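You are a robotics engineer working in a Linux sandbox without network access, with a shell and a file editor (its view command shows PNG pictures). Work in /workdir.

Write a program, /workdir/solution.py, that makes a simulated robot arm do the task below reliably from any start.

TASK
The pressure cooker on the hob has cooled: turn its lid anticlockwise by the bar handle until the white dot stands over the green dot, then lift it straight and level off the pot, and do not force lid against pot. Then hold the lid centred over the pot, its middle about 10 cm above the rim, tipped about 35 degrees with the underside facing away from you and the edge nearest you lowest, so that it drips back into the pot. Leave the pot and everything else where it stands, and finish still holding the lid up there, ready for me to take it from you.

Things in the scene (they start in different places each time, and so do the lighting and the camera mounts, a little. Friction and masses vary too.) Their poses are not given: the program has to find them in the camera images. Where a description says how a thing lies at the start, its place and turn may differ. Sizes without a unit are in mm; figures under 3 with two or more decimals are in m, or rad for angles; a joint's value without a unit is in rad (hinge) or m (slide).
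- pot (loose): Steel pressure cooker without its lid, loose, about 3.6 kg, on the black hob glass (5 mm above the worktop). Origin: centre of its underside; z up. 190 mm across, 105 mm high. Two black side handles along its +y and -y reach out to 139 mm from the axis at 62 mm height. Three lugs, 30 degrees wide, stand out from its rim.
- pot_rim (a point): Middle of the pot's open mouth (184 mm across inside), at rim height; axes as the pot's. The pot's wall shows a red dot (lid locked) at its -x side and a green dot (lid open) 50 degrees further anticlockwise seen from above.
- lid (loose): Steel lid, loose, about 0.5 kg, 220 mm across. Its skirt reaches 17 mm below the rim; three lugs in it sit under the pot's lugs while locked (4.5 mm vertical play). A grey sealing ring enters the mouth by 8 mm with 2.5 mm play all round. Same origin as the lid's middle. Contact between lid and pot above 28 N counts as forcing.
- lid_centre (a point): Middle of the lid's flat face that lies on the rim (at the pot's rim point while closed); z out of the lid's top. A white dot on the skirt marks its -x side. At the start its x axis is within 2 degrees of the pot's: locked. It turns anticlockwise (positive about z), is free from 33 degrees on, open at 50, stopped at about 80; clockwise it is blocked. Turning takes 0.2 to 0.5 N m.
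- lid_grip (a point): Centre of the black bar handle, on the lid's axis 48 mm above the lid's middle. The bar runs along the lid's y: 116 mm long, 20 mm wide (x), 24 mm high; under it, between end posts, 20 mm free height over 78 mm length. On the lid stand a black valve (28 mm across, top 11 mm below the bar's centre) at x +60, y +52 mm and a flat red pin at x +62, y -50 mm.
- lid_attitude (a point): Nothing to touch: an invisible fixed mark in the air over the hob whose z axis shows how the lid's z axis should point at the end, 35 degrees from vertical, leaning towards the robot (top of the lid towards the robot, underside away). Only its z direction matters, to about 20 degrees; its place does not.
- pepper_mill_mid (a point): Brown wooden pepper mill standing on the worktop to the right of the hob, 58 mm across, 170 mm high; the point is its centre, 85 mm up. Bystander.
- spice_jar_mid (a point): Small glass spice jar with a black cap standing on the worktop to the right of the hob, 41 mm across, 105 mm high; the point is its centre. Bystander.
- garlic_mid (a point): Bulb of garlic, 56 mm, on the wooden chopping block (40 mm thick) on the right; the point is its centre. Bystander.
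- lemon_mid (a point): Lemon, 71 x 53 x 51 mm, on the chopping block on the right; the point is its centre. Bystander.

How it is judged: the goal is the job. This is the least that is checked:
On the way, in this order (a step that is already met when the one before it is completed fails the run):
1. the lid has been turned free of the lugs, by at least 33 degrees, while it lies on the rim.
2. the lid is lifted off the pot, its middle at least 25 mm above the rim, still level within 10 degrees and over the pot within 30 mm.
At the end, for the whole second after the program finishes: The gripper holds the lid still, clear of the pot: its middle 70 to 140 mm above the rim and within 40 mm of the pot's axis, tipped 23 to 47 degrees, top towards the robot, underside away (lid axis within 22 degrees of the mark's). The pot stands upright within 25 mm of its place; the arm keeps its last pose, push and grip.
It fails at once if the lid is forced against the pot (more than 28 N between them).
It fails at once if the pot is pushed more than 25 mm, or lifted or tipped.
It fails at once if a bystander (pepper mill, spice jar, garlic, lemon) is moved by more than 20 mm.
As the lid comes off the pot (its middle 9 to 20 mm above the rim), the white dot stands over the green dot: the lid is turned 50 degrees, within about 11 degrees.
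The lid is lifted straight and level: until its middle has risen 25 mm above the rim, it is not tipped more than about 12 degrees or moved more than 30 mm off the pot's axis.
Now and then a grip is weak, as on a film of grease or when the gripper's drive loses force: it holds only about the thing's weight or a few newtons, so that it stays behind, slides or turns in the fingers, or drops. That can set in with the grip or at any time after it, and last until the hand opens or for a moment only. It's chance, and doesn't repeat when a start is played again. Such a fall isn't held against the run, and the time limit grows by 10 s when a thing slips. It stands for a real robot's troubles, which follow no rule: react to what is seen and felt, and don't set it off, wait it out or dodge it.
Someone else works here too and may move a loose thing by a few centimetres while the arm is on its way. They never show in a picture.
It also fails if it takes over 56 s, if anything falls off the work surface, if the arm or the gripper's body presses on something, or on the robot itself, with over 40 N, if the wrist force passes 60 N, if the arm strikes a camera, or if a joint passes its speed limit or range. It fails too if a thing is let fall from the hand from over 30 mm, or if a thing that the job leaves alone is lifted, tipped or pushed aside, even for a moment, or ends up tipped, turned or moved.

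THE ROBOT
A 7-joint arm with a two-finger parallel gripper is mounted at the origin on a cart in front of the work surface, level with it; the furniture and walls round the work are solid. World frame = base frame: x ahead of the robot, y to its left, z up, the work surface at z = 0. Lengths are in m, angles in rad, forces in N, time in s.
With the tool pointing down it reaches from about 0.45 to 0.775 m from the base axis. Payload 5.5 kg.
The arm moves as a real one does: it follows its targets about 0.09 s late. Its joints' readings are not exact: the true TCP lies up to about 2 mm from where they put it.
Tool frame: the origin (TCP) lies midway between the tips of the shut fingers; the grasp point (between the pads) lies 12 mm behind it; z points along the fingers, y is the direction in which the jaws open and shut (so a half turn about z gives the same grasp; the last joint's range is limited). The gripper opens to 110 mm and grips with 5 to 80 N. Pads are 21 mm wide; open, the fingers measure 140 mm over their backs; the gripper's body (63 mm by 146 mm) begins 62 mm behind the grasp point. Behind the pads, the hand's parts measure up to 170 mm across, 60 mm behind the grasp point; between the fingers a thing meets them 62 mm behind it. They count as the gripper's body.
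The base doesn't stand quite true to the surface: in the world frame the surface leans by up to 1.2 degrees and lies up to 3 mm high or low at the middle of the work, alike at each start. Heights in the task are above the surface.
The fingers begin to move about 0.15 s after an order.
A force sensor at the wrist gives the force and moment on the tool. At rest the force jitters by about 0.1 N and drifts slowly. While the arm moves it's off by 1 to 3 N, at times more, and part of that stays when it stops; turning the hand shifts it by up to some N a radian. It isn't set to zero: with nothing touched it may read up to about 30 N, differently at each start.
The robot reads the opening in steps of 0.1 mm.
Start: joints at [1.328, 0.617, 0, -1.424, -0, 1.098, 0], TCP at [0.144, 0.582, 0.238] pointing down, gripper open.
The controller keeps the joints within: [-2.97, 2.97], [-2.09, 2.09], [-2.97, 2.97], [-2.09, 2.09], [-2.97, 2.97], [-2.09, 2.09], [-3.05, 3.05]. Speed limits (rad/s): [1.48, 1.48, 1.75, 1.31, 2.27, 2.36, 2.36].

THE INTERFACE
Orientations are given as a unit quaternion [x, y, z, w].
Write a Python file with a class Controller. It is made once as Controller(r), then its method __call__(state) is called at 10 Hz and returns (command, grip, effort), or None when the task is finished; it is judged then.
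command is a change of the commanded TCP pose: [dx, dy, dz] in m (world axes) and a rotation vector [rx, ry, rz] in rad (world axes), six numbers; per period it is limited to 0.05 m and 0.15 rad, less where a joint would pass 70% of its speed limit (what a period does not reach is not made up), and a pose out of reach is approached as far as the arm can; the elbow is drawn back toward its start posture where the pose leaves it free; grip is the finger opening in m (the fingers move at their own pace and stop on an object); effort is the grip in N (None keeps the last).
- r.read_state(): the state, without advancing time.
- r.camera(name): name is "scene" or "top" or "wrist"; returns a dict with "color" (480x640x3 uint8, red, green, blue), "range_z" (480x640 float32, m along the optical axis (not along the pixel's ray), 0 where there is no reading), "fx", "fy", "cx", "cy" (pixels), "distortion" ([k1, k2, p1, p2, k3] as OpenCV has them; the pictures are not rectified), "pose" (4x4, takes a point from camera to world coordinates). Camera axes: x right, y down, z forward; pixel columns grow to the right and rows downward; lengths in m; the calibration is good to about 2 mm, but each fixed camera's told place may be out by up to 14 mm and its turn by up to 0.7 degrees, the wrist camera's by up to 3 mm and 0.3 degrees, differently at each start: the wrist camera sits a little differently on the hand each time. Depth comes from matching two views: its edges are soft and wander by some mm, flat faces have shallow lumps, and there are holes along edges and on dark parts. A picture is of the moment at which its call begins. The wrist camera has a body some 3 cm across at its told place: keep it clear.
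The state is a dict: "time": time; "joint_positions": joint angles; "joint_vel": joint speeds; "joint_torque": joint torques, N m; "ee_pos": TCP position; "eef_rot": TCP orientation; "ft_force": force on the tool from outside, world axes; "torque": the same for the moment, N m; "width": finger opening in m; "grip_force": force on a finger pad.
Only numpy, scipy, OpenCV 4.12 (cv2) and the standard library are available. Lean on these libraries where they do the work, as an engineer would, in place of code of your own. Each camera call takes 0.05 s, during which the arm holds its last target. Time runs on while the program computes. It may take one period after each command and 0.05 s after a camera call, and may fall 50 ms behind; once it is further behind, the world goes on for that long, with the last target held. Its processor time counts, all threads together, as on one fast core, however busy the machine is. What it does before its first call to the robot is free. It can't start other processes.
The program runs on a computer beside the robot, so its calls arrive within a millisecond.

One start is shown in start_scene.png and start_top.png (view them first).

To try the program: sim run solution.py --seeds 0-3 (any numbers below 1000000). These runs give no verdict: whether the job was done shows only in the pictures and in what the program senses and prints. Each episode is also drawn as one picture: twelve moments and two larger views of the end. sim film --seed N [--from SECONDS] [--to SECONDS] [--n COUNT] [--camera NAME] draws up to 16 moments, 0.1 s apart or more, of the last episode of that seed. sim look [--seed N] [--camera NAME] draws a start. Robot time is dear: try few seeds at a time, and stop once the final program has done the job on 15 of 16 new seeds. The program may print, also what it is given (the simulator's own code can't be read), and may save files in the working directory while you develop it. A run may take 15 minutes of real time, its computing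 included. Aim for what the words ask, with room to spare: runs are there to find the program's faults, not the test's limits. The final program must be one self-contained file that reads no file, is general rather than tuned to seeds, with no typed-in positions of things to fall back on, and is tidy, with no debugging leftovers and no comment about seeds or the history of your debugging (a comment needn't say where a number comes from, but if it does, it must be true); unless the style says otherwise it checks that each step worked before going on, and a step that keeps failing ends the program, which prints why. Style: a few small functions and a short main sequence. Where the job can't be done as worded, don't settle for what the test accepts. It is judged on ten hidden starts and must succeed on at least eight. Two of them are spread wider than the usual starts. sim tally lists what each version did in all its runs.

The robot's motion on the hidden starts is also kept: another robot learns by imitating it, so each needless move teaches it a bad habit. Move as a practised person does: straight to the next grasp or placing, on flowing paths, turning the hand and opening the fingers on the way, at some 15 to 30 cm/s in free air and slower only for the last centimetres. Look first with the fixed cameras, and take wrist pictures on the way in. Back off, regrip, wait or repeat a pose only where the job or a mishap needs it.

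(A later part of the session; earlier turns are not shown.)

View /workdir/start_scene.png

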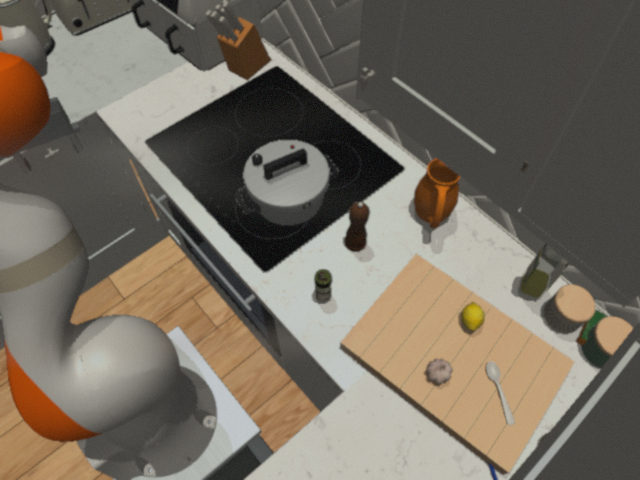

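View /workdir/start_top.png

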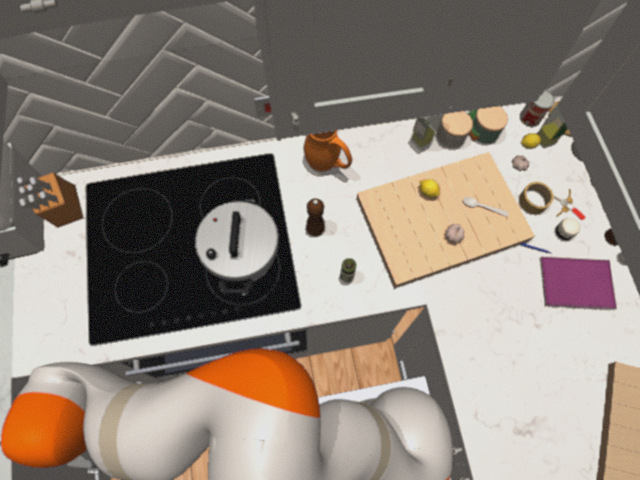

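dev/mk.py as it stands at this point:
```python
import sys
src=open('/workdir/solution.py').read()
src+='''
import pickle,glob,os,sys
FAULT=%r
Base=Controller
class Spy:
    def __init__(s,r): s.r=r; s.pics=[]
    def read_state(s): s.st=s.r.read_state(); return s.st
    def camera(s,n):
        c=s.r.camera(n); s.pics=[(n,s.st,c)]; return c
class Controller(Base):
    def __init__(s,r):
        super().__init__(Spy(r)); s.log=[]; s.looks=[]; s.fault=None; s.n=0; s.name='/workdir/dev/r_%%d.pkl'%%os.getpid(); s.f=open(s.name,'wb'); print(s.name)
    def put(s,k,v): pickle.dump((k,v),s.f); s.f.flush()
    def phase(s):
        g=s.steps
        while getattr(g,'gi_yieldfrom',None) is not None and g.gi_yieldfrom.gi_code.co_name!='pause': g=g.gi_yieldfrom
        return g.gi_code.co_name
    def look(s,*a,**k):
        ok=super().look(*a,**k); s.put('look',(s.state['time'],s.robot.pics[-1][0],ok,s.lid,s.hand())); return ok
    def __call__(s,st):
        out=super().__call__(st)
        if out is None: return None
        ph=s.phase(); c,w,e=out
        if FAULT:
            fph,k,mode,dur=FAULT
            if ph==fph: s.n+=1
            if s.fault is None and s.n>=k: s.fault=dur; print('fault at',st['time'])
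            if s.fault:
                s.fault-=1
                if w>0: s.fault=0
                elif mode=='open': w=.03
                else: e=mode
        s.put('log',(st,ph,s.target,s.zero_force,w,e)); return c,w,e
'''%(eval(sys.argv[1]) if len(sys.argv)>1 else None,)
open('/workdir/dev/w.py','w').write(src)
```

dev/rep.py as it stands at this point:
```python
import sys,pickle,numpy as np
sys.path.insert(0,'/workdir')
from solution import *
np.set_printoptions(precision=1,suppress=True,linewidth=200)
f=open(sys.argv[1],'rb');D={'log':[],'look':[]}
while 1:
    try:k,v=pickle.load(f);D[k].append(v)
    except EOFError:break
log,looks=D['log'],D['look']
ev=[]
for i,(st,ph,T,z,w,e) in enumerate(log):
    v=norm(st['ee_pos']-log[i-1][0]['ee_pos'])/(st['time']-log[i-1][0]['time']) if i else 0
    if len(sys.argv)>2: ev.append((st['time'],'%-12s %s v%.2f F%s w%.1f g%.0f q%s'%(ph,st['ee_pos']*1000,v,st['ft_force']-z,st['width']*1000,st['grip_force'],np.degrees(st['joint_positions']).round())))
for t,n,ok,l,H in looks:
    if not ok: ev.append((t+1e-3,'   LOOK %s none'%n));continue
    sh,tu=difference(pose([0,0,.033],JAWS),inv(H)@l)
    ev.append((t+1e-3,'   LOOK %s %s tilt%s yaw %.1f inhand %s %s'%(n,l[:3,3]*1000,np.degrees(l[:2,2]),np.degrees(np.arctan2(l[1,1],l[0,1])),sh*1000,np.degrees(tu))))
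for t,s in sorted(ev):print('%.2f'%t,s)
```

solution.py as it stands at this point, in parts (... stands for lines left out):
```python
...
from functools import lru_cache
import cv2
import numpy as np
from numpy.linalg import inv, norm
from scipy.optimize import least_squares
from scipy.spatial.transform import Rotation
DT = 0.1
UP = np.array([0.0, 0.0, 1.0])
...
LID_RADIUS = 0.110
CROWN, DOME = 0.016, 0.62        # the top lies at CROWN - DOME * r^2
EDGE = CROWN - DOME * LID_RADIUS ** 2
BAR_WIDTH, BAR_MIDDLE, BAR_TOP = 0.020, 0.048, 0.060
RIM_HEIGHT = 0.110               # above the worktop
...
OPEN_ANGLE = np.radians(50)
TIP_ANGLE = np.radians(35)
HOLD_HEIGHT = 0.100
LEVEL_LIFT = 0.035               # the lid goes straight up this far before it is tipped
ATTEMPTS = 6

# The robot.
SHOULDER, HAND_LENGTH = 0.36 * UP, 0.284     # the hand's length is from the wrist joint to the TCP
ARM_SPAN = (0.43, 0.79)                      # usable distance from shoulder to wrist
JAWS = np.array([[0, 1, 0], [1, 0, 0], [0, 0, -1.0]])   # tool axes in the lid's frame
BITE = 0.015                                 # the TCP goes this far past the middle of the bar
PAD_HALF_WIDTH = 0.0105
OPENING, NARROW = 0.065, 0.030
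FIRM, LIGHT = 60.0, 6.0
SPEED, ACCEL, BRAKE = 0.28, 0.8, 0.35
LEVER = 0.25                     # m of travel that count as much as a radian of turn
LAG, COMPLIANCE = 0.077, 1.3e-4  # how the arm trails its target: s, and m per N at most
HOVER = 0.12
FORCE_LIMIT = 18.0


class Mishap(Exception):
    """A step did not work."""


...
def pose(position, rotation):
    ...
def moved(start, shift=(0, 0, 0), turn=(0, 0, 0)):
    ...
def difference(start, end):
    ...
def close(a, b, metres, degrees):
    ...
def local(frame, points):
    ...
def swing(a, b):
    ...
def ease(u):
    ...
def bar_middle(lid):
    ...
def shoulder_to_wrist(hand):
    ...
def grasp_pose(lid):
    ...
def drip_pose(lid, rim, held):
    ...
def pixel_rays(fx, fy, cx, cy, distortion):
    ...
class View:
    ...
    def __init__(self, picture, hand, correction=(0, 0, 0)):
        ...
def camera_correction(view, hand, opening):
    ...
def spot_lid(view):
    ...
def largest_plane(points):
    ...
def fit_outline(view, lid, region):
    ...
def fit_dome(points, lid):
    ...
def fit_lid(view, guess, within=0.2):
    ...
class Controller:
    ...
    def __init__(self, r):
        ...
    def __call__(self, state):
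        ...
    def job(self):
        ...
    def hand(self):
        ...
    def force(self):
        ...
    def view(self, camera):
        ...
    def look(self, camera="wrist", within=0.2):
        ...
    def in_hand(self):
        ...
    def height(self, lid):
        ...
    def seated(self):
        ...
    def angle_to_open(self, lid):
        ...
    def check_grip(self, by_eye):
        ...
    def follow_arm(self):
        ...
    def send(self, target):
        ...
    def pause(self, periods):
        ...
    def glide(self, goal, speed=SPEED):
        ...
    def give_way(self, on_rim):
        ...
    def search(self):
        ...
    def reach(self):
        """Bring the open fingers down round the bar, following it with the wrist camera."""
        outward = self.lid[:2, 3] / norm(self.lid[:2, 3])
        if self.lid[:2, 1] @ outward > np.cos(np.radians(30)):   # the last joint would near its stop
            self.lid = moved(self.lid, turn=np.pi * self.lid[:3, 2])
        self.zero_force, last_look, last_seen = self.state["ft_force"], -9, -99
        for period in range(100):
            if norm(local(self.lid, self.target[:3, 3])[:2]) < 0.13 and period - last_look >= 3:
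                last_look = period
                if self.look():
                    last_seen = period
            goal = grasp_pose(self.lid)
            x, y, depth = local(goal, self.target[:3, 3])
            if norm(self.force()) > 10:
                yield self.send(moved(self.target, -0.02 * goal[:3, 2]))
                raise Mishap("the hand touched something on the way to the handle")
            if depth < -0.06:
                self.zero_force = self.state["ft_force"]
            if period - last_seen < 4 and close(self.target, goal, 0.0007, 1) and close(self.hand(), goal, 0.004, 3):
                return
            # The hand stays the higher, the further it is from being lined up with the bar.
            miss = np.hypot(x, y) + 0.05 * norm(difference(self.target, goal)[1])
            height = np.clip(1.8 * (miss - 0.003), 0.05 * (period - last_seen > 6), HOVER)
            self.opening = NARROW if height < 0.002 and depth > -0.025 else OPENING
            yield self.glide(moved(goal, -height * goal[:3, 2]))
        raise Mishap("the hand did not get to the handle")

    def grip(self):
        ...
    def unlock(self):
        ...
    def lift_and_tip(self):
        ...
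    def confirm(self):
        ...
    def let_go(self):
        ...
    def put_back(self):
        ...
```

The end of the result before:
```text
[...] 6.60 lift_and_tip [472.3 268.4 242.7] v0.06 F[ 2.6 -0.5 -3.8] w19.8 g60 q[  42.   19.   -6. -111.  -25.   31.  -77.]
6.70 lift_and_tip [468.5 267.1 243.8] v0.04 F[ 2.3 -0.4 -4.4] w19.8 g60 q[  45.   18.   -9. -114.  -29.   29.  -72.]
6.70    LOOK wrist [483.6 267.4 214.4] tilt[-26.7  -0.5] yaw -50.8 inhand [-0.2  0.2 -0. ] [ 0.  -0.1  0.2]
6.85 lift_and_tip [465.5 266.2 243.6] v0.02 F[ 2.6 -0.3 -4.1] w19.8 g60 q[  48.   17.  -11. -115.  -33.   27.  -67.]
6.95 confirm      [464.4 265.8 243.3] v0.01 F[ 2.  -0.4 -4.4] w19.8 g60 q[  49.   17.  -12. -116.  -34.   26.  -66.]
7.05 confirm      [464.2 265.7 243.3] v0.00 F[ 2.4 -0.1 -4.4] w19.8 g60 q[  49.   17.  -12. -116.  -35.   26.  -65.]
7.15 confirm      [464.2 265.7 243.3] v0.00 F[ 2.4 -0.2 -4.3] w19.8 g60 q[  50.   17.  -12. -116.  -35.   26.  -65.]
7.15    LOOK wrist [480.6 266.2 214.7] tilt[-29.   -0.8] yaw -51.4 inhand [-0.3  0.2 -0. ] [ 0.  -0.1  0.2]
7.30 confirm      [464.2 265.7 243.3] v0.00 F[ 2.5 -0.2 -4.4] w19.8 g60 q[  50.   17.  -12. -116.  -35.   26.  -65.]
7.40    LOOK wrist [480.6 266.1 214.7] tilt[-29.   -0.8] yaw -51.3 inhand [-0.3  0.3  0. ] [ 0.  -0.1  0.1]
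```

```bash
cd /workdir; python3 - <<'E'
import pickle,glob,numpy as np
for f in glob.glob('dev/r_*.pkl')+glob.glob('dev/old/r_*'):
    if 'old' in f: L=pickle.load(open(f,'rb'))[1]
    else:
        h=open(f,'rb');L=[]
        while 1:
            try:k,v=pickle.load(h)
            except EOFError:break
            if k=='look':L.append(v)
    L=[l for l in L if l[0]<3.6];print(f,[(round(l[0],1),l[2] and int(1000*np.linalg.norm(l[3][:2,3]-L[-1][3][:2,3]))) for l in L])
E
python3 dev/mk.py; cat >> dev/w.py <<'E'
_look=Base.look
def look(s,*a,**k):
    ok=_look(s,*a,**k)
    if ok and not hasattr(s,'real'):
        if s.state['ee_pos'][2]<.205: s.real=1; print('moved at',s.state['time'],s.state['ee_pos'][2])
        else: s.lid=moved(s.lid,s.lid[:3,:3]@[.034,.01,0],[0,0,.15])
    return ok
Base.look=look
E
sim run dev/w.py --seeds 14-14
```

```text
dev/r_1685.pkl [(0.1, 8), (1.6, 3), (1.9, 0), (2.3, 0), (2.6, 0), (3.0, 0), (3.5, 0)]
dev/r_1746.pkl [(0.1, 21), (1.4, 3), (1.8, 0), (2.1, 0), (2.5, 0), (2.8, 0), (3.5, 0)]
dev/r_1804.pkl [(0.1, 9), (1.8, 2), (2.1, 1), (2.5, 0), (2.9, 0), (3.2, 0)]
dev/r_1825.pkl [(0.1, 11), (1.5, 2), (1.9, 0), (2.2, 0), (2.5, 0), (2.9, 0), (3.5, 0)]
dev/r_1784.pkl [(0.1, 6), (1.5, 4), (1.9, 2), (2.2, 1), (2.5, 0), (2.9, 0), (3.5, 0)]
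dev/r_1745.pkl [(0.1, 8), (1.6, 3), (1.9, 0), (2.3, 0), (2.6, 0), (3.0, 0), (3.5, 0)]
dev/old/r_3_1293.pkl [(0.1, 7), (1.5, 2), (1.9, 0), (2.2, 0), (2.5, 0), (2.9, 0), (3.5, 0)]
dev/old/r_0_1295.pkl [(0.1, 12), (1.6, 3), (1.9, 1), (2.3, 1), (2.6, 0), (3.0, 0), (3.5, 0)]
dev/old/r_0_1422.pkl [(0.1, 4), (1.2, 2), (1.6, 0), (1.9, 1), (2.2, 0), (2.6, 0), (3.2, 0)]
dev/old/r_1_1292.pkl [(0.1, 20), (1.6, 2), (1.9, 0), (2.3, 0), (2.6, 0), (3.0, 0), (3.5, 0)]
dev/old/r_2_1302.pkl [(0.1, 17), (1.6, 2), (1.9, 0), (2.3, 0), (2.6, 0), (3.0, 0), (3.5, 0)]
dev/old/r_1_1420.pkl [(0.1, 10), (1.5, 2), (1.9, 1), (2.2, 0), (2.5, 0), (2.9, 0), (3.5, 0)]
seed 14: ran (10.5 s)
  peaks (forces smoothed over 0.04 s; joint_speed as a share of its limit): {'wrist_N': 14.5, 'joint_speed': 0.56}
  printed:
    /workdir/dev/r_1904.pkl
    moved at 2.75 0.18600009482029808
    3.1 s: the hand touched something on the way to the handle
    Holding the lid 100 mm above the rim, tipped 35 degrees.
seed 14 drawn, picture: /workdir/pics/film_29_14.png
1 run
```

```bash
cd /workdir; python3 dev/rep.py dev/r_1904.pkl v | awk '$1>1.9&&$1<5.5' | cut -c1-120
```

```text
1.95 reach        [527.5 363.  255.5] v0.25 F[0. 0. 0.] w65.0 g0 q[ 41.  40. -10. -71.   6.  69.  -7.]
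2.05 reach        [547.2 350.1 256.4] v0.24 F[0. 0. 0.] w65.0 g0 q[ 39.  41. -10. -69.   6.  70.  -7.]
2.05    LOOK wrist [606.2 308.  106.1] tilt[0.2 0.9] yaw -150.9 inhand [-23.9 -66.3 118.2] [-0.3  0.3  7.1]
2.20 reach        [565.1 338.4 255.6] v0.14 F[0. 0. 0.] w65.0 g0 q[ 37.  43. -10. -67.   6.  71.  -7.]
2.30 reach        [578.  329.8 249.3] v0.17 F[0. 0. 0.] w65.0 g0 q[ 36.  44. -10. -66.   6.  71.  -7.]
2.40 reach        [588.3 322.5 236.7] v0.18 F[0. 0. 0.] w65.0 g0 q[ 34.  45. -10. -65.   7.  71.  -6.]
2.40    LOOK wrist [607.  308.  106.2] tilt[0.2 0.9] yaw -151.8 inhand [ -9.6 -20.3  97.8] [-0.2  0.2  3.2]
2.55 reach        [595.1 317.7 218.8] v0.13 F[0. 0. 0.] w65.0 g0 q[ 34.  47. -10. -65.   7.  69.  -6.]
2.65 reach        [598.7 315.  202.2] v0.17 F[-0.2 -0.7 -2.8] w65.0 g0 q[ 33.  48.  -9. -65.   7.  68.  -6.]
2.75 reach        [601.6 312.9 186. ] v0.17 F[ 0.5 -1.4 -2.6] w65.0 g0 q[ 33.  49.  -9. -65.   7.  66.  -5.]
2.75    LOOK wrist [628.3 279.5 106.7] tilt[0.4 0.9] yaw -160.3 inhand [ -7.8 -41.2  46.7] [-0.2  0.2  9.5]
2.90 reach        [604.4 310.5 172. ] v0.10 F[-0.7  0.1 -1.8] w65.0 g0 q[ 32.  50.  -9. -66.   7.  65.  -5.]
3.00 reach        [608.1 306.7 166.7] v0.07 F[-8.4  3.5 24.4] w65.0 g17 q[ 32.  51.  -9. -65.   7.  65.  -4.]
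3.10 let_go       [611.2 303.  171.8] v0.07 F[ 0.4 -2.7 -7.2] w65.0 g0 q[ 31.  51.  -8. -65.   6.  66.  -3.]
3.20 let_go       [612.3 303.  184.6] v0.13 F[ 0.4 -0.4  1. ] w65.0 g0 q[ 31.  50.  -8. -64.   6.  67.  -3.]
3.30 let_go       [612.1 303.  186. ] v0.01 F[-0.1 -0.6 -2.6] w65.0 g0 q[ 31.  50.  -8. -64.   6.  67.  -3.]
3.40 let_go       [612.  302.9 185.9] v0.00 F[-0.1 -0.5 -2.6] w65.0 g0 q[ 31.  50.  -8. -64.   6.  67.  -3.]
3.50 reach        [612.  302.9 185.9] v0.00 F[ 0. -0.  0.] w65.0 g0 q[ 30.  50.  -7. -64.   5.  67.  -3.]
3.50    LOOK top none
3.55    LOOK scene [616.6 285.4 119. ] tilt[-1.6 -1. ] yaw -165.5 inhand [  3.  -17.   34.1] [-1.1 -2.5 11.8]
3.60    LOOK wrist [629.9 277.5 106.7] tilt[0.5 0.8] yaw -159.7 inhand [ -5.6 -29.8  46.5] [-0.1  0.1  6. ]
3.75 reach        [613.  301.7 186.6] v0.01 F[-0.3  0.8 -0.3] w65.0 g0 q[ 30.  50.  -7. -64.   5.  67.  -2.]
3.85 reach        [617.3 296.2 188.1] v0.07 F[-0.2  1.1  0. ] w65.0 g0 q[ 30.  50.  -7. -64.   5.  67.  -2.]
3.95 reach        [623.4 288.1 185.9] v0.10 F[ 0.6 -0.4  1.3] w65.0 g0 q[ 29.  50.  -7. -63.   5.  67.  -1.]
3.95    LOOK wrist [629.9 277.1 106.7] tilt[0.5 0.8] yaw -160.2 inhand [ -2.7 -11.8  46.4] [-0.1  0.1  2.8]
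4.10 reach        [627.7 282.2 177.2] v0.08 F[-0.   0.5  1.9] w65.0 g0 q[ 28.  51.  -7. -63.   5.  67.   0.]
4.20 reach        [628.9 280.  165.6] v0.12 F[-0.  -0.3 -0.1] w65.0 g0 q[ 28.  52.  -7. -63.   5.  66.   1.]
4.30 reach        [629.4 278.8 154.3] v0.11 F[ 0.1 -0.2 -0.5] w65.0 g0 q[ 28.  53.  -7. -64.   5.  65.   1.]
4.30    LOOK wrist [629.9 277.1 106.8] tilt[0.5 0.8] yaw -160.3 inhand [-0.5 -1.3 14.5] [-0.  -0.   0.5]
4.45 reach        [629.8 278.  145.7] v0.06 F[0.3 0.4 0.7] w40.7 g0 q[ 27.  53.  -7. -64.   5.  64.   1.]
4.55 grip         [630.  277.6 141.8] v0.04 F[-0.   0.1 -0.4] w31.3 g0 q[ 27.  54.  -6. -64.   5.  63.   1.]
4.65 grip         [630.1 277.5 140.5] v0.01 F[0. 0. 0.] w30.2 g0 q[ 27.  54.  -6. -64.   5.  63.   2.]
4.75 grip         [630.1 277.5 140.4] v0.00 F[-0.  -0.   0.5] w20.9 g0 q[ 27.  54.  -6. -64.   5.  63.   2.]
4.85 grip         [630.1 277.5 140.4] v0.00 F[ 0.1 -0.1  0.1] w19.8 g60 q[ 27.  54.  -6. -64.   4.  63.   2.]
4.95 unlock       [630.1 277.5 140.4] v0.00 F[ 0.1  0.  -0.1] w19.8 g60 q[ 27.  54.  -5. -64.   4.  63.   2.]
4.95    LOOK wrist [630.3 277.  106.8] tilt[0.5 0.8] yaw -160.2 inhand [-0.4 -0.2  0.6] [-0.  -0.  -0.1]
5.10 unlock       [630.1 277.5 140.4] v0.00 F[ 0.2 -0.1 -0.1] w19.8 g60 q[ 27.  54.  -5. -64.   4.  63.   2.]
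5.20 unlock       [630.1 277.5 140.4] v0.00 F[ 0.1 -0.2 -0.1] w19.8 g60 q[ 26.  54.  -5. -64.   4.  63.   1.]
5.30 unlock       [630.1 277.4 140.4] v0.00 F[-0.3 -0.1 -0.7] w19.8 g60 q[ 26.  54.  -4. -64.   3.  63.  -1.]
5.40 unlock       [630.1 277.4 140.4] v0.00 F[-0.2 -0.6 -0.3] w19.8 g60 q[ 26.  54.  -3. -64.   2.  63.  -4.]
```

```bash
cd /workdir; python3 - <<'E'
s=open('/workdir/solution.py').read()
def rep(a,b):
    global s
    assert s.count(a)==1,a
    s=s.replace(a,b)
rep("OPENING, NARROW = 0.065, 0.030","OPENING, NARROW = 0.100, 0.030")
rep("""            if norm(local(self.lid, self.target[:3, 3])[:2]) < 0.13 and period - last_look >= 3:
""","""            x, y, z = local(self.lid, self.target[:3, 3])
            if np.hypot(x, y) < 0.13 and period - last_look >= (2 if z < 0.11 else 3):
""")
rep("depth > -0.025 else","depth > -0.03 else")
open('/workdir/solution.py','w').write(s)
E
python3 dev/mk.py; cat >> dev/w.py <<'E'
_look=Base.look
def look(s,*a,**k):
    ok=_look(s,*a,**k)
    if ok and not hasattr(s,'real'):
        if s.state['ee_pos'][2]<.205: s.real=1; print('moved at',s.state['time'],s.state['ee_pos'][2])
        else: s.lid=moved(s.lid,s.lid[:3,:3]@[.034,.01,0],[0,0,.15])
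    return ok
Base.look=look
E
sim run dev/w.py --seeds 14-14 | tee dev/o; python3 dev/rep.py $(grep -o '/workdir/dev/r_.*pkl' dev/o) v | awk '$1>2.3&&$1<5' | cut -c1-100; sed -n '/^class Controller/,$p' solution.py
```

```text
seed 14: ran (9.6 s)
  peaks (forces smoothed over 0.04 s; joint_speed as a share of its limit): {'wrist_N': 5.56, 'joint_speed': 0.56}
  printed:
    /workdir/dev/r_1964.pkl
    moved at 2.65 0.20209297540101745
    Holding the lid 99 mm above the rim, tipped 35 degrees.
seed 14 drawn, picture: /workdir/pics/film_30_14.png
1 run
2.40 reach        [588.2 322.5 236.8] v0.18 F[0. 0. 0.] w100.0 g0 q[ 34.  45. -10. -65.   7.  71.  -
2.40    LOOK wrist [606.7 307.6 106.2] tilt[0.3 0.8] yaw -151.0 inhand [ -9.1 -20.5  97.9] [-0.2  0.
2.55 reach        [595.  317.6 218.8] v0.13 F[0. 0. 0.] w100.0 g0 q[ 34.  47. -10. -65.   7.  69.  -
2.65 reach        [598.6 314.9 202.1] v0.17 F[-0.2 -0.7 -2.8] w100.0 g0 q[ 33.  48.  -9. -65.   7.  
2.65    LOOK wrist [628.3 279.6 106.6] tilt[0.4 0.9] yaw -159.4 inhand [ -9.  -44.2  63. ] [-0.2  0.
2.80 reach        [602.2 311.7 186.2] v0.11 F[-0.9 -0.3 -1.1] w100.0 g0 q[ 32.  49.  -9. -65.   7.  
2.90 reach        [606.7 307.2 179.1] v0.10 F[-0.7 -0.3 -3.8] w100.0 g0 q[ 32.  50.  -9. -65.   7.  
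2.90    LOOK wrist [628.6 279.5 106.8] tilt[0.5 0.9] yaw -159.4 inhand [ -7.  -34.   39.7] [-0.1  0.
3.05 reach        [613.  300.3 178. ] v0.06 F[-2.1  0.4 -4.2] w100.0 g0 q[ 31.  50.  -9. -65.   7.  
3.15 reach        [619.4 293.1 180. ] v0.10 F[ 0.5 -0.1 -1. ] w100.0 g0 q[ 30.  51.  -9. -64.   7.  
3.15    LOOK wrist [628.5 279.2 106.7] tilt[0.5 0.8] yaw -159.8 inhand [ -3.4 -15.6  40.5] [-0.1  0.
3.30 reach        [624.9 286.1 175.4] v0.07 F[ 0.1 -0.1 -0.5] w100.0 g0 q[ 29.  51.  -9. -63.   7.  
3.40 reach        [627.2 282.8 165.9] v0.10 F[ 0.6 -0.5 -2.1] w100.0 g0 q[ 29.  52.  -9. -63.   7.  
3.40    LOOK wrist [628.5 278.7 106.7] tilt[0.5 0.8] yaw -159.7 inhand [-0.5 -3.7 26.2] [-0.1  0.1  
3.55 reach        [628.  281.1 154.2] v0.08 F[ 0.  -0.5 -1.5] w100.0 g0 q[ 29.  53.  -8. -64.   7.  
3.65 reach        [628.4 280.1 146.5] v0.08 F[-0.7 -0.5 -3.7] w90.8 g0 q[ 28.  53.  -8. -64.   7.  6
3.65    LOOK wrist [628.7 278.8 106.9] tilt[0.6 0.8] yaw -159.9 inhand [-0.4 -0.9  6.6] [-0.   0.   
3.80 grip         [628.7 279.4 141.2] v0.04 F[ 0.1 -0.8 -2.3] w38.8 g0 q[ 28.  54.  -8. -64.   6.  6
3.90 grip         [629.  279.3 140. ] v0.01 F[0. 0. 0.] w31.1 g0 q[ 28.  54.  -8. -64.   6.  63.   1
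4.00 grip         [629.  279.3 139.9] v0.00 F[-0.1 -0.   0.3] w21.0 g0 q[ 28.  54.  -7. -64.   6.  6
4.10 grip         [629.  279.3 139.8] v0.00 F[-0.1  0.1  0.1] w19.7 g60 q[ 28.  54.  -7. -64.   6.  
4.20 unlock       [629.  279.3 139.8] v0.00 F[-0.1 -0.  -0.1] w19.7 g60 q[ 28.  54.  -7. -64.   5.  
4.20    LOOK wrist [628.8 278.7 106.8] tilt[0.5 0.8] yaw -159.8 inhand [-0.1 -0.2  0. ] [-0.  -0.1 -
4.35 unlock       [629.  279.3 139.8] v0.00 F[ 0.1 -0.  -0.3] w19.7 g60 q[ 27.  54.  -6. -64.   5.  
4.45 unlock       [629.  279.3 139.8] v0.00 F[ 0.3  0.  -0.2] w19.7 g60 q[ 27.  54.  -6. -64.   5.  
4.55 unlock       [629.  279.3 139.8] v0.00 F[ 0.1 -0.  -0.3] w19.7 g60 q[ 27.  54.  -5. -64.   4.  
4.65 unlock       [629.  279.3 139.8] v0.00 F[ 0.2 -0.2 -0.6] w19.7 g60 q[ 26.  54.  -4. -64.   3.  
4.75 unlock       [629.  279.3 139.8] v0.00 F[ 0.1 -0.4 -0.2] w19.7 g60 q[ 26.  54.  -3. -64.   2.  
4.85 unlock       [629.  279.2 139.8] v0.00 F[-0.4 -0.4 -0.5] w19.7 g60 q[ 25.  54.  -2. -64.   1.  
4.95 unlock       [628.9 279.2 139.8] v0.00 F[-0.3 -0.4 -1. ] w19.7 g60 q[ 25.  54.  -1. -64.   0.  
class Controller:
    """Each step of the job is a generator that yields one command per period."""

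    def __init__(self, r):
        self.robot = r
        self.steps = self.job()
        self.state = r.read_state()
        self.target = self.hand()       # commanded TCP pose
        self.velocity = np.zeros(6)     # of the target, turns weighted by LEVER
        self.opening, self.effort = OPENING, FIRM
        self.correction = np.zeros(3)   # of the wrist camera's place
        self.zero_force = self.state["ft_force"]
        self.lid = None                 # where the lid was last seen
        self.held = None                # the lid's pose in the hand when it was gripped
        self.held_width = None
        self.rim = None                 # the lid's pose when shut and locked
        self.lifted_from = None

    def __call__(self, state):
        self.state = state
        self.follow_arm()
        command = next(self.steps, None)
        return None if command is None else (command, self.opening, self.effort)

    def job(self):
        self.correction = camera_correction(self.view("wrist"), self.hand(), self.state["width"])
        for attempt in range(ATTEMPTS):
            try:
                if attempt:
                    yield from self.let_go()
                yield from self.search()
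                yield from self.reach()
                yield from self.grip()
                yield from self.unlock()
                yield from self.lift_and_tip()
                yield from self.confirm()
                return
            except Mishap as why:
                print(f"{self.state['time']:.1f} s: {why}")
        print(f"Giving up: the job failed {ATTEMPTS} times, for the reasons above.")

    # -- sensing

    def hand(self):
        return pose(self.state["ee_pos"], Rotation.from_quat(self.state["eef_rot"]).as_matrix())

    def force(self):
        return self.state["ft_force"] - self.zero_force

    def view(self, camera):
        self.state = self.robot.read_state()
        return View(self.robot.camera(camera), self.hand(), self.correction * (camera == "wrist"))

    def look(self, camera="wrist", within=0.2):
        """Update the lid's pose from a picture; returns whether the lid was seen."""
        view = self.view(camera)
        lid = fit_lid(view, spot_lid(view) if self.lid is None else self.lid, within)
        if lid is not None:
            self.lid = lid
        return lid is not None

    def in_hand(self):
        return inv(self.hand()) @ self.lid

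    def height(self, lid):
        """Of the lid's middle above the rim."""
        return local(self.rim, lid[:3, 3])[2]

    def seated(self):
        """Whether the lid lies flat on the rim."""
        return abs(self.height(self.lid)) < 0.005 and norm(swing(self.lid[:3, 2], self.rim[:3, 2])) < np.radians(3)

    def angle_to_open(self, lid):
        """The turn that lines the bar up with where it stands when the white dot is over the green."""
        x, y, _ = self.rim[:3, :3].T @ lid[:3, 1]
        return (OPEN_ANGLE - np.arctan2(-x, y) + np.pi / 2) % np.pi - np.pi / 2

    def check_grip(self, by_eye):
        width, squeeze = self.state["width"], self.state["grip_force"]
        if not BAR_WIDTH - 0.002 < width < self.held_width + 0.0015 or squeeze < FIRM / 2:
            raise Mishap(f"the grip does not hold (opening {width * 1000:.1f} mm, {squeeze:.0f} N)")
        if norm(self.force()) > FORCE_LIMIT:
            raise Mishap(f"the lid resists with {norm(self.force()):.0f} N")
        if by_eye and self.look() and not close(self.in_hand(), self.held, 0.005, 6):
            raise Mishap("the lid has slipped in the fingers")

    # -- moving

    def follow_arm(self):
        """Keep `target` true when the joints' speed limits have cut a command short."""
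        behind = LAG * self.velocity
        shift, turn = difference(moved(self.target, -behind[:3], -behind[3:] / LEVER), self.hand())
        error = norm(np.r_[shift, turn * LEVER])
        slack = 0.0006 + 0.13 * norm(behind) + COMPLIANCE * norm(self.force())
        if error > slack:
            self.target = moved(self.target, shift * (1 - slack / error), turn * (1 - slack / error))

    def send(self, target):
        shift, turn = difference(self.target, target)
        self.target, self.velocity = target, np.r_[shift, turn * LEVER] / DT
        return np.r_[shift, turn]

    def pause(self, periods):
        for _ in range(periods):
            yield self.send(self.target)

    def glide(self, goal, speed=SPEED):
        """One period's move towards `goal`, speeding up and braking smoothly."""
        shift, turn = difference(self.target, goal)
        distance = max(norm(shift), norm(turn) * LEVER, 1e-9)
        speed = min(speed, distance / DT, np.sqrt(2 * BRAKE * distance + (BRAKE * DT / 2) ** 2) - BRAKE * DT / 2)
        change = np.r_[shift, turn * LEVER] * speed / distance - self.velocity
        step = (self.velocity + change * min(1, ACCEL * DT / max(norm(change), 1e-9))) * DT
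        return self.send(moved(self.target, step[:3], step[3:] / LEVER))

    def give_way(self, on_rim):
        """A small shift that eases the force between lid and pot; `on_rim` keeps the lid resting lightly."""
        force = self.force()
        excess = force - np.clip(force, [-2.5, -2.5, -3.0], [2.5, 2.5, 1.0])
        return np.clip(excess * [4e-5, 4e-5, 2e-5 * on_rim], -0.0006, 0.0006)

    # -- steps

    def search(self):
        """Find the lid: with the fixed cameras at first, with any camera after a mishap."""
        cameras = ("top", "scene") if self.rim is None else ("wrist", "scene", "top")
        if any(self.look(camera, 0.2 if self.rim is None else 0.3) for camera in cameras):
            return
        if self.rim is not None:
            level = moved(self.target, turn=swing(self.target[:3, 2], -UP))
            above = pose(self.rim[:3, 3] + 0.22 * UP, level[:3, :3])
            while not close(self.target, above, 0.001, 1):
                yield self.glide(above)
            if any(self.look(camera, 0.35) for camera in cameras):
                return
        raise Mishap("the lid is not to be seen with its handle up")

    def reach(self):
        """Bring the open fingers down round the bar, following it with the wrist camera."""
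        outward = self.lid[:2, 3] / norm(self.lid[:2, 3])
        if self.lid[:2, 1] @ outward > np.cos(np.radians(30)):   # the last joint would near its stop
            self.lid = moved(self.lid, turn=np.pi * self.lid[:3, 2])
        self.zero_force, last_look, last_seen = self.state["ft_force"], -9, -99
        for period in range(100):
            x, y, z = local(self.lid, self.target[:3, 3])
            if np.hypot(x, y) < 0.13 and period - last_look >= (2 if z < 0.11 else 3):
                last_look = period
                if self.look():
                    last_seen = period
            goal = grasp_pose(self.lid)
            x, y, depth = local(goal, self.target[:3, 3])
            if norm(self.force()) > 10:
                yield self.send(moved(self.target, -0.02 * goal[:3, 2]))
                raise Mishap("the hand touched something on the way to the handle")
            if depth < -0.06:
                self.zero_force = self.state["ft_force"]
            if period - last_seen < 4 and close(self.target, goal, 0.0007, 1) and close(self.hand(), goal, 0.004, 3):
                return
            # The hand stays the higher, the further it is from being lined up with the bar.
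            miss = np.hypot(x, y) + 0.05 * norm(difference(self.target, goal)[1])
            height = np.clip(1.8 * (miss - 0.003), 0.05 * (period - last_seen > 6), HOVER)
            self.opening = NARROW if height < 0.002 and depth > -0.03 else OPENING
            yield self.glide(moved(goal, -height * goal[:3, 2]))
        raise Mishap("the hand did not get to the handle")

    def grip(self):
        if self.rim is None:
            self.rim = self.lid
        self.opening, self.effort = 0.0, LIGHT
        yield from self.pause(1)
        self.zero_force = self.state["ft_force"]   # the fingers have not begun to move yet
        yield from self.pause(1)
        self.effort = FIRM
        yield from self.pause(2)
        if self.state["width"] > BAR_WIDTH + 0.002:
            yield from self.pause(2)
        self.look()
        self.held, self.held_width = self.in_hand(), min(self.state["width"], BAR_WIDTH + 0.004)
        self.check_grip(by_eye=False)
        if norm(bar_middle(self.held) + BITE * UP) > 0.008:
            raise Mishap("the handle is not squarely between the pads")

    def unlock(self):
        """Turn a lid that lies on the rim about its own axis to the open mark."""
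        if not self.seated():
            return
        self.rim = pose(self.lid[:3, 3], self.rim[:3, :3])
        start, angle = self.target @ self.held, self.angle_to_open(self.lid)
        periods = int(4 + 12 * abs(angle)) if abs(angle) > np.radians(3) else 0
        shift = np.zeros(3)
        for period in range(1, periods + 1):
            shift += self.give_way(on_rim=True)
            yield self.send(moved(start, shift, self.rim[:3, 2] * angle * ease(period / periods)) @ inv(self.held))
            self.check_grip(by_eye=False)
        if not self.look() or abs(self.angle_to_open(self.lid)) > np.radians(4):
            raise Mishap("the lid has not turned to the open mark")

    def lift_and_tip(self):
        """Lift the lid straight and, once it is clear of the pot, tip it as it rises on."""
        start = self.lifted_from = self.target @ self.held
        axis = self.rim[:3, 2]
        travel, turn = difference(start, drip_pose(start, self.rim, self.held))
        rise = (travel @ axis) * axis
        clear = min(LEVEL_LIFT + LID_RADIUS * norm(np.cross(start[:3, 2], axis)), HOLD_HEIGHT - 0.005)
        rise_time = 1.0 + 5 * norm(rise)
        tip_time = max(0.6 + 1.2 * norm(turn), 9 * norm(travel - rise))
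        end = moved(start, travel, turn) @ inv(self.held)
        shift, tipped = np.zeros(3), 0.0
        for period in range(1, 80):
            lid = moved(start, rise * ease(period * DT / rise_time))
            if self.height(lid) > clear:
                tipped += DT / tip_time
            else:
                shift += self.give_way(on_rim=False)
            done = ease(tipped)
            yield self.send(moved(lid, done * (travel - rise) + (1 - done) * shift, done * turn) @ inv(self.held))
            self.check_grip(by_eye=period % 4 == 0)
            if tipped >= 1 and close(self.hand(), end, 0.004, 2):
                return
        raise Mishap("the arm did not get the lid over the pot")

    def confirm(self):
        """Make sure that the lid is where it should be and stays still in the fingers."""
        sightings = []
        for _ in range(2):
            yield from self.pause(2)
            self.check_grip(by_eye=False)
            if not self.look():
                raise Mishap("the lid is not to be seen in the hand")
            sightings.append(self.in_hand())
        if not close(*sightings, 0.002, 2.5) or not close(self.lid, drip_pose(self.lid, self.rim, self.held), 0.012, 6):
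            raise Mishap("the lid does not stay in place in the fingers")
        print(f"Holding the lid {self.height(self.lid) * 1000:.0f} mm above the rim, "
              f"tipped {np.degrees(np.arccos(self.lid[2, 2])):.0f} degrees.")

    def let_go(self):
        """Open the hand after a mishap, first putting back a lid that still hangs in it."""
        if self.lifted_from is not None:
            yield from self.put_back()
        self.opening, self.lifted_from = OPENING, None
        yield from self.pause(4)

    def put_back(self):
        """Lower the lid onto the pot, or to where it lay, the last bit with a grip light enough to give."""
        place = self.lifted_from
        if self.height(self.target @ self.held) > 0.02:
            level = moved(self.lid, turn=swing(self.lid[:3, 2], self.rim[:3, 2]))
            place = moved(pose(self.rim[:3, 3], level[:3, :3]), turn=self.rim[:3, 2] * self.angle_to_open(level))
        for period in range(60):
            if period % 2 == 0 and self.look():
                self.held = self.in_hand()
            shift, turn = difference(self.target @ self.held, place)
            dropped = self.state["width"] < BAR_WIDTH / 2 or bar_middle(self.held)[2] > BAR_TOP - BAR_MIDDLE
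            if dropped or shift[2] > -0.002:
                return
            if shift[2] > -0.03:
                self.effort = LIGHT
                if self.force()[2] > 3:
                    return
            miss = norm(shift[:2]) + LID_RADIUS * norm(turn[:2])
            goal = moved(place, np.clip(2 * (miss - 0.004), 0, 0.07) * UP) @ inv(self.held)
            yield self.glide(goal, np.clip(-3 * (shift[2] + 0.018), 0.025, 0.15))
```

```bash
cd /workdir; python3 - <<'E'
s=open('/workdir/solution.py').read()
def rep(a,b):
    global s
    assert s.count(a)==1,a
    s=s.replace(a,b)
rep("OPENING, NARROW = 0.100, 0.030","WIDE, RELEASE, NARROW = 0.100, 0.060, 0.030  # finger openings")
rep("FIRM, LIGHT = 60.0, 6.0","FIRM, LIGHT = 60.0, 6.0                      # grip forces")
rep("self.opening, self.effort = OPENING, FIRM","self.opening, self.effort = WIDE, FIRM")
rep("NARROW if height < 0.002 and depth > -0.03 else OPENING","min(WIDE, NARROW + height) if depth > -0.03 else WIDE")
rep("self.opening, self.lifted_from = OPENING, None","self.opening, self.lifted_from = RELEASE, None")
rep("""        if self.state["width"] > BAR_WIDTH + 0.002:
""","""        if self.state["grip_force"] < FIRM / 2:    # the fingers may still be on their way
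""")
rep("if shift[2] > -0.03:","if shift[2] > -0.025:")
rep("""    def grip(self):
""","""    def grip(self):
        \"\"\"Close on the bar, gently and then firmly, and note how the lid sits in the hand.\"\"\"
""")
rep("""    def check_grip(self, by_eye):
""","""    def check_grip(self, by_eye):
        \"\"\"Raise a Mishap if the fingers, the wrist force or (`by_eye`) a picture show trouble.\"\"\"
""")
rep("""        if not close(*sightings, 0.002, 2.5) or not close(self.lid, drip_pose(self.lid, self.rim, self.held), 0.012, 6):
""","""        wanted = drip_pose(self.lid, self.rim, self.held)
        if not close(*sightings, 0.002, 2.5) or not close(self.lid, wanted, 0.012, 6):
""")
rep("ARM_SPAN = (0.43, 0.79) ","ARM_SPAN = (0.43, 0.79) ")
rep("HOVER = 0.12\n","HOVER = 0.12                     # height over the grasp at which the hand travels\n")
open('/workdir/solution.py','w').write(s)
E
grep -n OPENING solution.py; sim run solution.py --seeds 100-107
```

```text
seed 100: ran (9.25 s)
  peaks (forces smoothed over 0.04 s; joint_speed as a share of its limit): {'wrist_N': 5.38, 'joint_speed': 0.54}
  printed:
    Holding the lid 100 mm above the rim, tipped 35 degrees.
seed 101: ran (8.7 s)
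  peaks (forces smoothed over 0.04 s; joint_speed as a share of its limit): {'wrist_N': 6.79, 'joint_speed': 0.5}
  printed:
    Holding the lid 97 mm above the rim, tipped 34 degrees.
seed 102: ran (9.0 s)
  peaks (forces smoothed over 0.04 s; joint_speed as a share of its limit): {'wrist_N': 6.09, 'joint_speed': 0.49}
  printed:
    Holding the lid 100 mm above the rim, tipped 35 degrees.
seed 103: ran (8.8 s)
  peaks (forces smoothed over 0.04 s; joint_speed as a share of its limit): {'wrist_N': 5.6, 'joint_speed': 0.5}
  printed:
    Holding the lid 100 mm above the rim, tipped 35 degrees.
seed 104: ran (9.15 s)
  peaks (forces smoothed over 0.04 s; joint_speed as a share of its limit): {'wrist_N': 6.74, 'joint_speed': 0.49}
  printed:
    Holding the lid 99 mm above the rim, tipped 35 degrees.
seed 105: ran (9.15 s)
  peaks (forces smoothed over 0.04 s; joint_speed as a share of its limit): {'wrist_N': 6.39, 'joint_speed': 0.52}
  printed:
    Holding the lid 99 mm above the rim, tipped 35 degrees.
seed 106: ran (9.0 s)
  peaks (forces smoothed over 0.04 s; joint_speed as a share of its limit): {'wrist_N': 5.57, 'joint_speed': 0.51}
  printed:
    Holding the lid 100 mm above the rim, tipped 35 degrees.
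seed 107: ran (8.8 s)
  peaks (forces smoothed over 0.04 s; joint_speed as a share of its limit): {'wrist_N': 6.27, 'joint_speed': 0.55}
  printed:
    Holding the lid 99 mm above the rim, tipped 35 degrees.
seed 100 drawn, picture: /workdir/pics/film_38_100.png
seed 101 drawn, picture: /workdir/pics/film_38_101.png
seed 102 drawn, picture: /workdir/pics/film_38_102.png
seed 103 drawn, picture: /workdir/pics/film_38_103.png
seed 104 drawn, picture: /workdir/pics/film_38_104.png
seed 105 drawn, picture: /workdir/pics/film_38_105.png
seed 106 drawn, picture: /workdir/pics/film_38_106.png
seed 107 drawn, picture: /workdir/pics/film_38_107.png
8 run
```

```bash
cd /workdir; sim run solution.py --seeds 108-115 | grep -v drawn; sim tally | tail -4; python3 - <<'E'
import cv2,glob,numpy as np
im=[]
for s in range(100,116):
    f=sorted(glob.glob('pics/film_*_%d.png'%s))[-1];I=cv2.imread(f)
    a=cv2.resize(I[450:675,900:1200][20:170,60:260],(300,225),interpolation=cv2.INTER_CUBIC);b=cv2.resize(I[675:,:600],(300,225))
    im.append(np.hstack([a,b]))
im+=[im[0]*0]*2
cv2.imwrite('dev/m.png',np.vstack([np.hstack(im[i:i+3]) for i in range(0,18,3)]))
E
```

View /workdir/dev/m.png

```text
seed 108: ran (9.1 s)
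  peaks (forces smoothed over 0.04 s; joint_speed as a share of its limit): {'wrist_N': 5.71, 'joint_speed': 0.55}
  printed:
    Holding the lid 99 mm above the rim, tipped 35 degrees.
seed 109: ran (9.0 s)
  peaks (forces smoothed over 0.04 s; joint_speed as a share of its limit): {'wrist_N': 6.68, 'joint_speed': 0.44}
  printed:
    Holding the lid 101 mm above the rim, tipped 34 degrees.
seed 110: ran (9.05 s)
  peaks (forces smoothed over 0.04 s; joint_speed as a share of its limit): {'wrist_N': 7.01, 'joint_speed': 0.48}
  printed:
    Holding the lid 99 mm above the rim, tipped 35 degrees.
seed 111: ran (9.0 s)
  peaks (forces smoothed over 0.04 s; joint_speed as a share of its limit): {'wrist_N': 5.97, 'joint_speed': 0.44}
  printed:
    Holding the lid 101 mm above the rim, tipped 34 degrees.
seed 112: ran (8.8 s)
  peaks (forces smoothed over 0.04 s; joint_speed as a share of its limit): {'wrist_N': 6.19, 'joint_speed': 0.46}
  printed:
    Holding the lid 100 mm above the rim, tipped 35 degrees.
seed 113: ran (9.05 s)
  peaks (forces smoothed over 0.04 s; joint_speed as a share of its limit): {'wrist_N': 7.11, 'joint_speed': 0.54}
  printed:
    Holding the lid 99 mm above the rim, tipped 35 degrees.
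seed 114: ran (8.9 s)
  peaks (forces smoothed over 0.04 s; joint_speed as a share of its limit): {'wrist_N': 6.7, 'joint_speed': 0.48}
  printed:
    Holding the lid 100 mm above the rim, tipped 35 degrees.
seed 115: ran (8.9 s)
  peaks (forces smoothed over 0.04 s; joint_speed as a share of its limit): {'wrist_N': 6.9, 'joint_speed': 0.49}
  printed:
    Holding the lid 99 mm above the rim, tipped 35 degrees.
8 run
version 12, dev/w.py: 1 runs, on seeds 8; peak wrist force 6 N, highest fall 0 mm, largest shift of a thing to be left alone 0 mm
version 13, dev/w.py: 1 runs, on seeds 14; peak wrist force 14 N, highest fall 0 mm, largest shift of a thing to be left alone 0 mm
version 14, dev/w.py: 1 runs, on seeds 14; peak wrist force 6 N, highest fall 0 mm, largest shift of a thing to be left alone 0 mm
version 15, solution.py as it stands: 16 runs, on seeds 100-115; peak wrist force 7 N, highest fall 0 mm, largest shift of a thing to be left alone 0 mm
```

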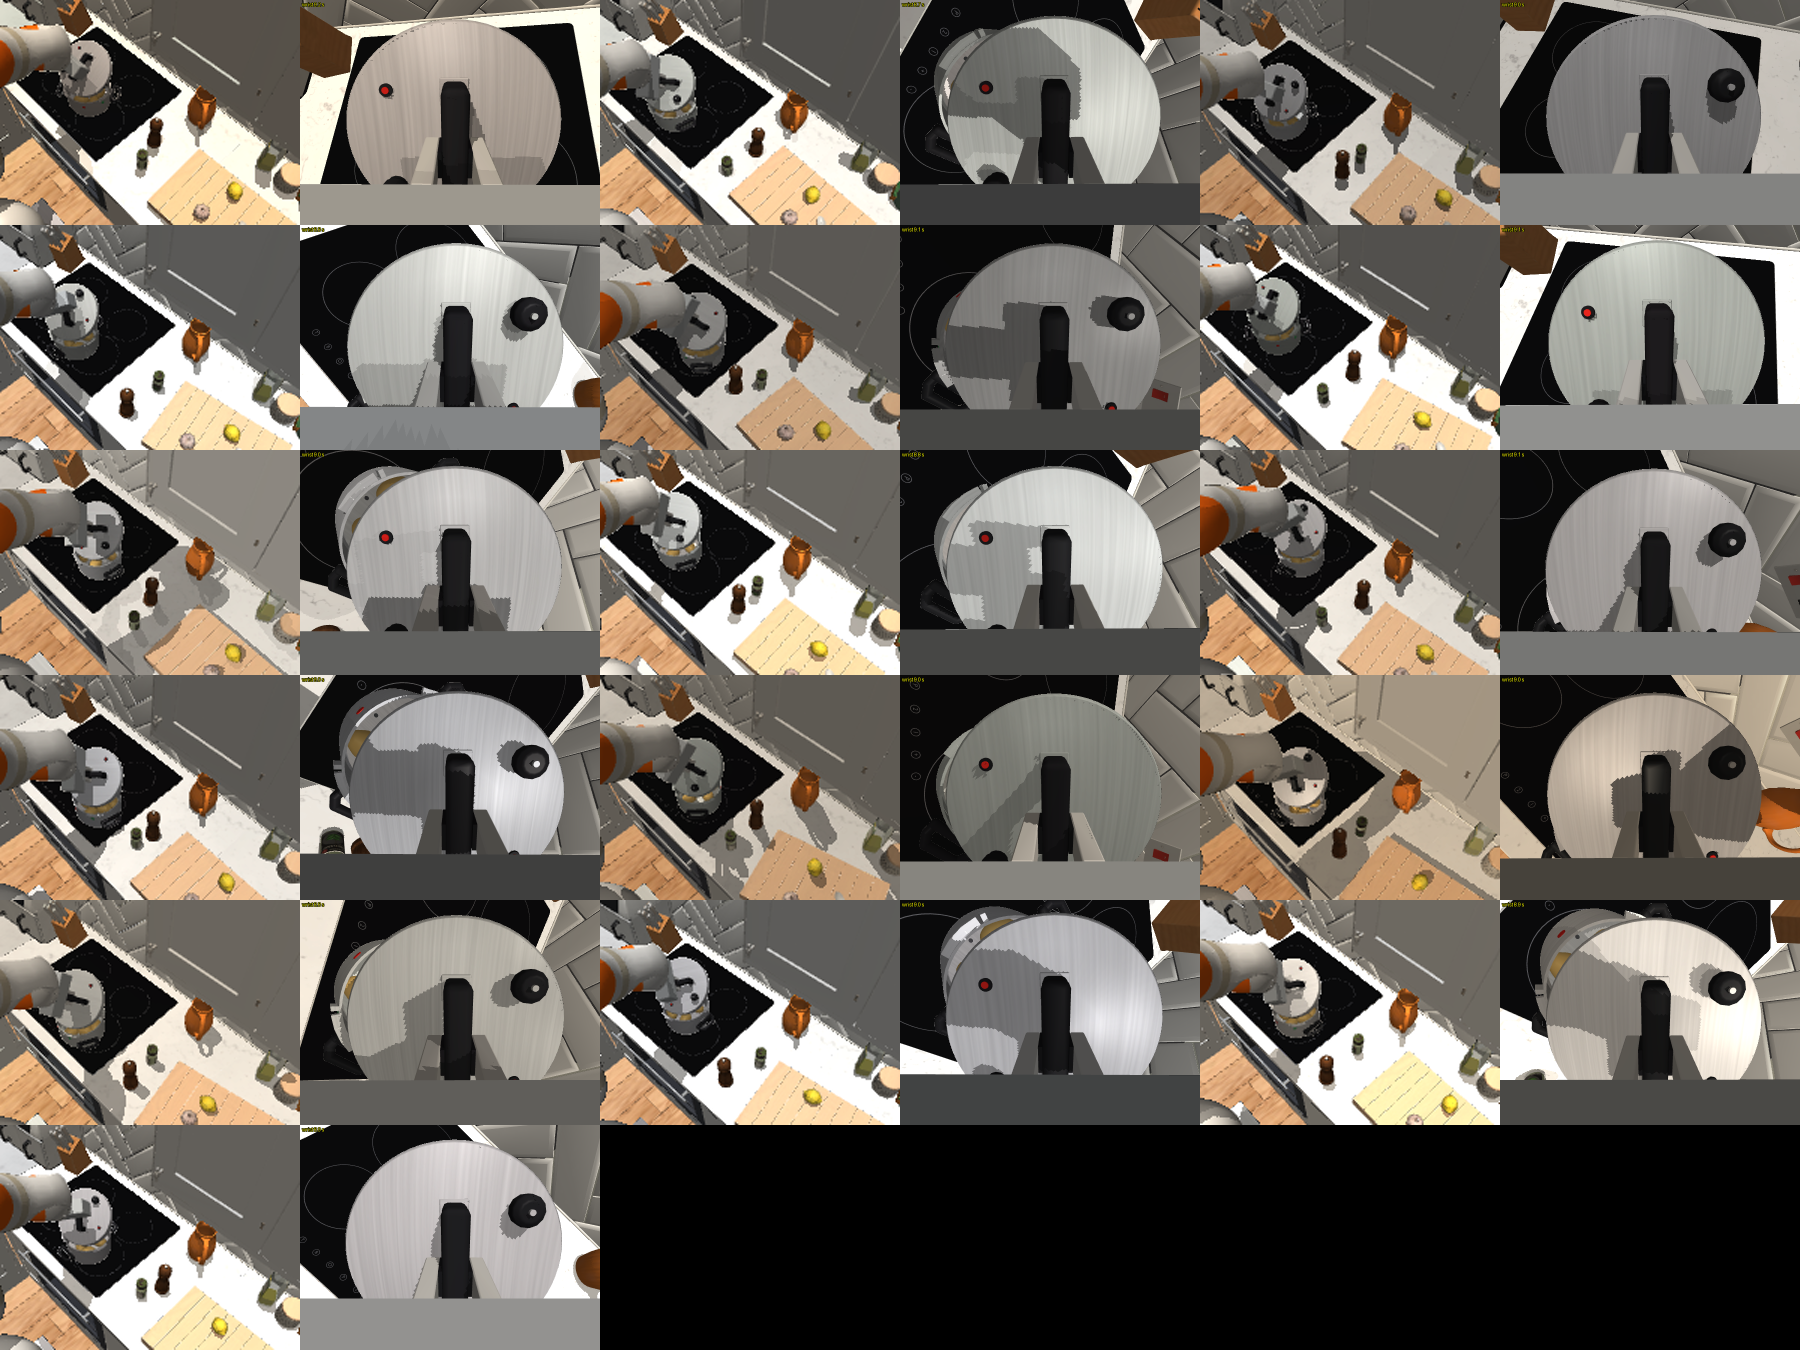

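```bash
cd /workdir; python3 - <<'E'
import ast,builtins,solution
t=ast.parse(open('solution.py').read())
st={n.id for n in ast.walk(t) if isinstance(n,ast.Name) and isinstance(n.ctx,ast.Store)}|{n.arg for n in ast.walk(t) if isinstance(n,ast.arg)}|{'why'}
ld={n.id for n in ast.walk(t) if isinstance(n,ast.Name) and isinstance(n.ctx,ast.Load)}
print('undefined',ld-st-set(dir(solution))-set(dir(builtins)),'unused',[n for n in dir(solution) if not n.startswith('_') and n not in ld])
E
sed -n 1,50p solution.py; wc -l solution.py; sim tally; rm -rf dev __pycache__
```

```text
undefined set() unused ['Controller']
"""Open the pressure cooker and hold its lid tipped over the pot.

Poses are 4x4 matrices in the world frame.  A lid pose has its origin at the lid's
middle, z out of its top and y along the bar handle.
"""
from functools import lru_cache

import cv2
import numpy as np
from numpy.linalg import inv, norm
from scipy.optimize import least_squares
from scipy.spatial.transform import Rotation

DT = 0.1
UP = np.array([0.0, 0.0, 1.0])

# The lid; heights are above its middle.
LID_RADIUS = 0.110
CROWN, DOME = 0.016, 0.62        # the top lies at CROWN - DOME * r^2
EDGE = CROWN - DOME * LID_RADIUS ** 2
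BAR_WIDTH, BAR_MIDDLE, BAR_TOP = 0.020, 0.048, 0.060
RIM_HEIGHT = 0.110               # above the worktop

# The job.
OPEN_ANGLE = np.radians(50)
TIP_ANGLE = np.radians(35)
HOLD_HEIGHT = 0.100
LEVEL_LIFT = 0.035               # the lid goes straight up this far before it is tipped
ATTEMPTS = 6

# The robot.
SHOULDER, HAND_LENGTH = 0.36 * UP, 0.284     # the hand's length is from the wrist joint to the TCP
ARM_SPAN = (0.43, 0.79)                      # usable distance from shoulder to wrist
JAWS = np.array([[0, 1, 0], [1, 0, 0], [0, 0, -1.0]])   # tool axes in the lid's frame
BITE = 0.015                                 # the TCP goes this far past the middle of the bar
PAD_HALF_WIDTH = 0.0105
WIDE, RELEASE, NARROW = 0.100, 0.060, 0.030  # finger openings
FIRM, LIGHT = 60.0, 6.0                      # grip forces
SPEED, ACCEL, BRAKE = 0.28, 0.8, 0.35
LEVER = 0.25                     # m of travel that count as much as a radian of turn
LAG, COMPLIANCE = 0.077, 1.3e-4  # how the arm trails its target: s, and m per N at most
HOVER = 0.12                     # height over the grasp at which the hand travels
FORCE_LIMIT = 18.0


class Mishap(Exception):
    """A step did not work."""


# ---------------------------------------------------------------- geometry
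512 solution.py
versions 1-3: 12 runs
version 4, dev/w.py: 4 runs, on seeds 1-4; peak wrist force 7 N, highest fall 0 mm, largest shift of a thing to be left alone 0 mm
version 5, dev/w.py: 3 runs, on seeds 5-7; peak wrist force 63 N, highest fall 36 mm, largest shift of a thing to be left alone 1 mm
version 6, dev/w.py: 1 runs, on seeds 6; peak wrist force 65 N, highest fall 32 mm, largest shift of a thing to be left alone 0 mm
version 7, dev/w.py: 2 runs, on seeds 8-9; peak wrist force 8 N, highest fall 0 mm, largest shift of a thing to be left alone 0 mm
version 8, dev/w.py: 1 runs, on seeds 6; peak wrist force 47 N, highest fall 34 mm, largest shift of a thing to be left alone 0 mm
version 9, dev/w.py: 2 runs, on seeds 10-11; peak wrist force 8 N, highest fall 0 mm, largest shift of a thing to be left alone 0 mm
version 10, dev/w.py: 1 runs, on seeds 12; peak wrist force 6 N, highest fall 0 mm, largest shift of a thing to be left alone 0 mm
version 11, dev/w.py: 1 runs, on seeds 13; peak wrist force 6 N, highest fall 0 mm, largest shift of a thing to be left alone 0 mm
version 12, dev/w.py: 1 runs, on seeds 8; peak wrist force 6 N, highest fall 0 mm, largest shift of a thing to be left alone 0 mm
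version 13, dev/w.py: 1 runs, on seeds 14; peak wrist force 14 N, highest fall 0 mm, largest shift of a thing to be left alone 0 mm
version 14, dev/w.py: 1 runs, on seeds 14; peak wrist force 6 N, highest fall 0 mm, largest shift of a thing to be left alone 0 mm
version 15, solution.py as it stands: 16 runs, on seeds 100-115; peak wrist force 7 N, highest fall 0 mm, largest shift of a thing to be left alone 0 mm
```

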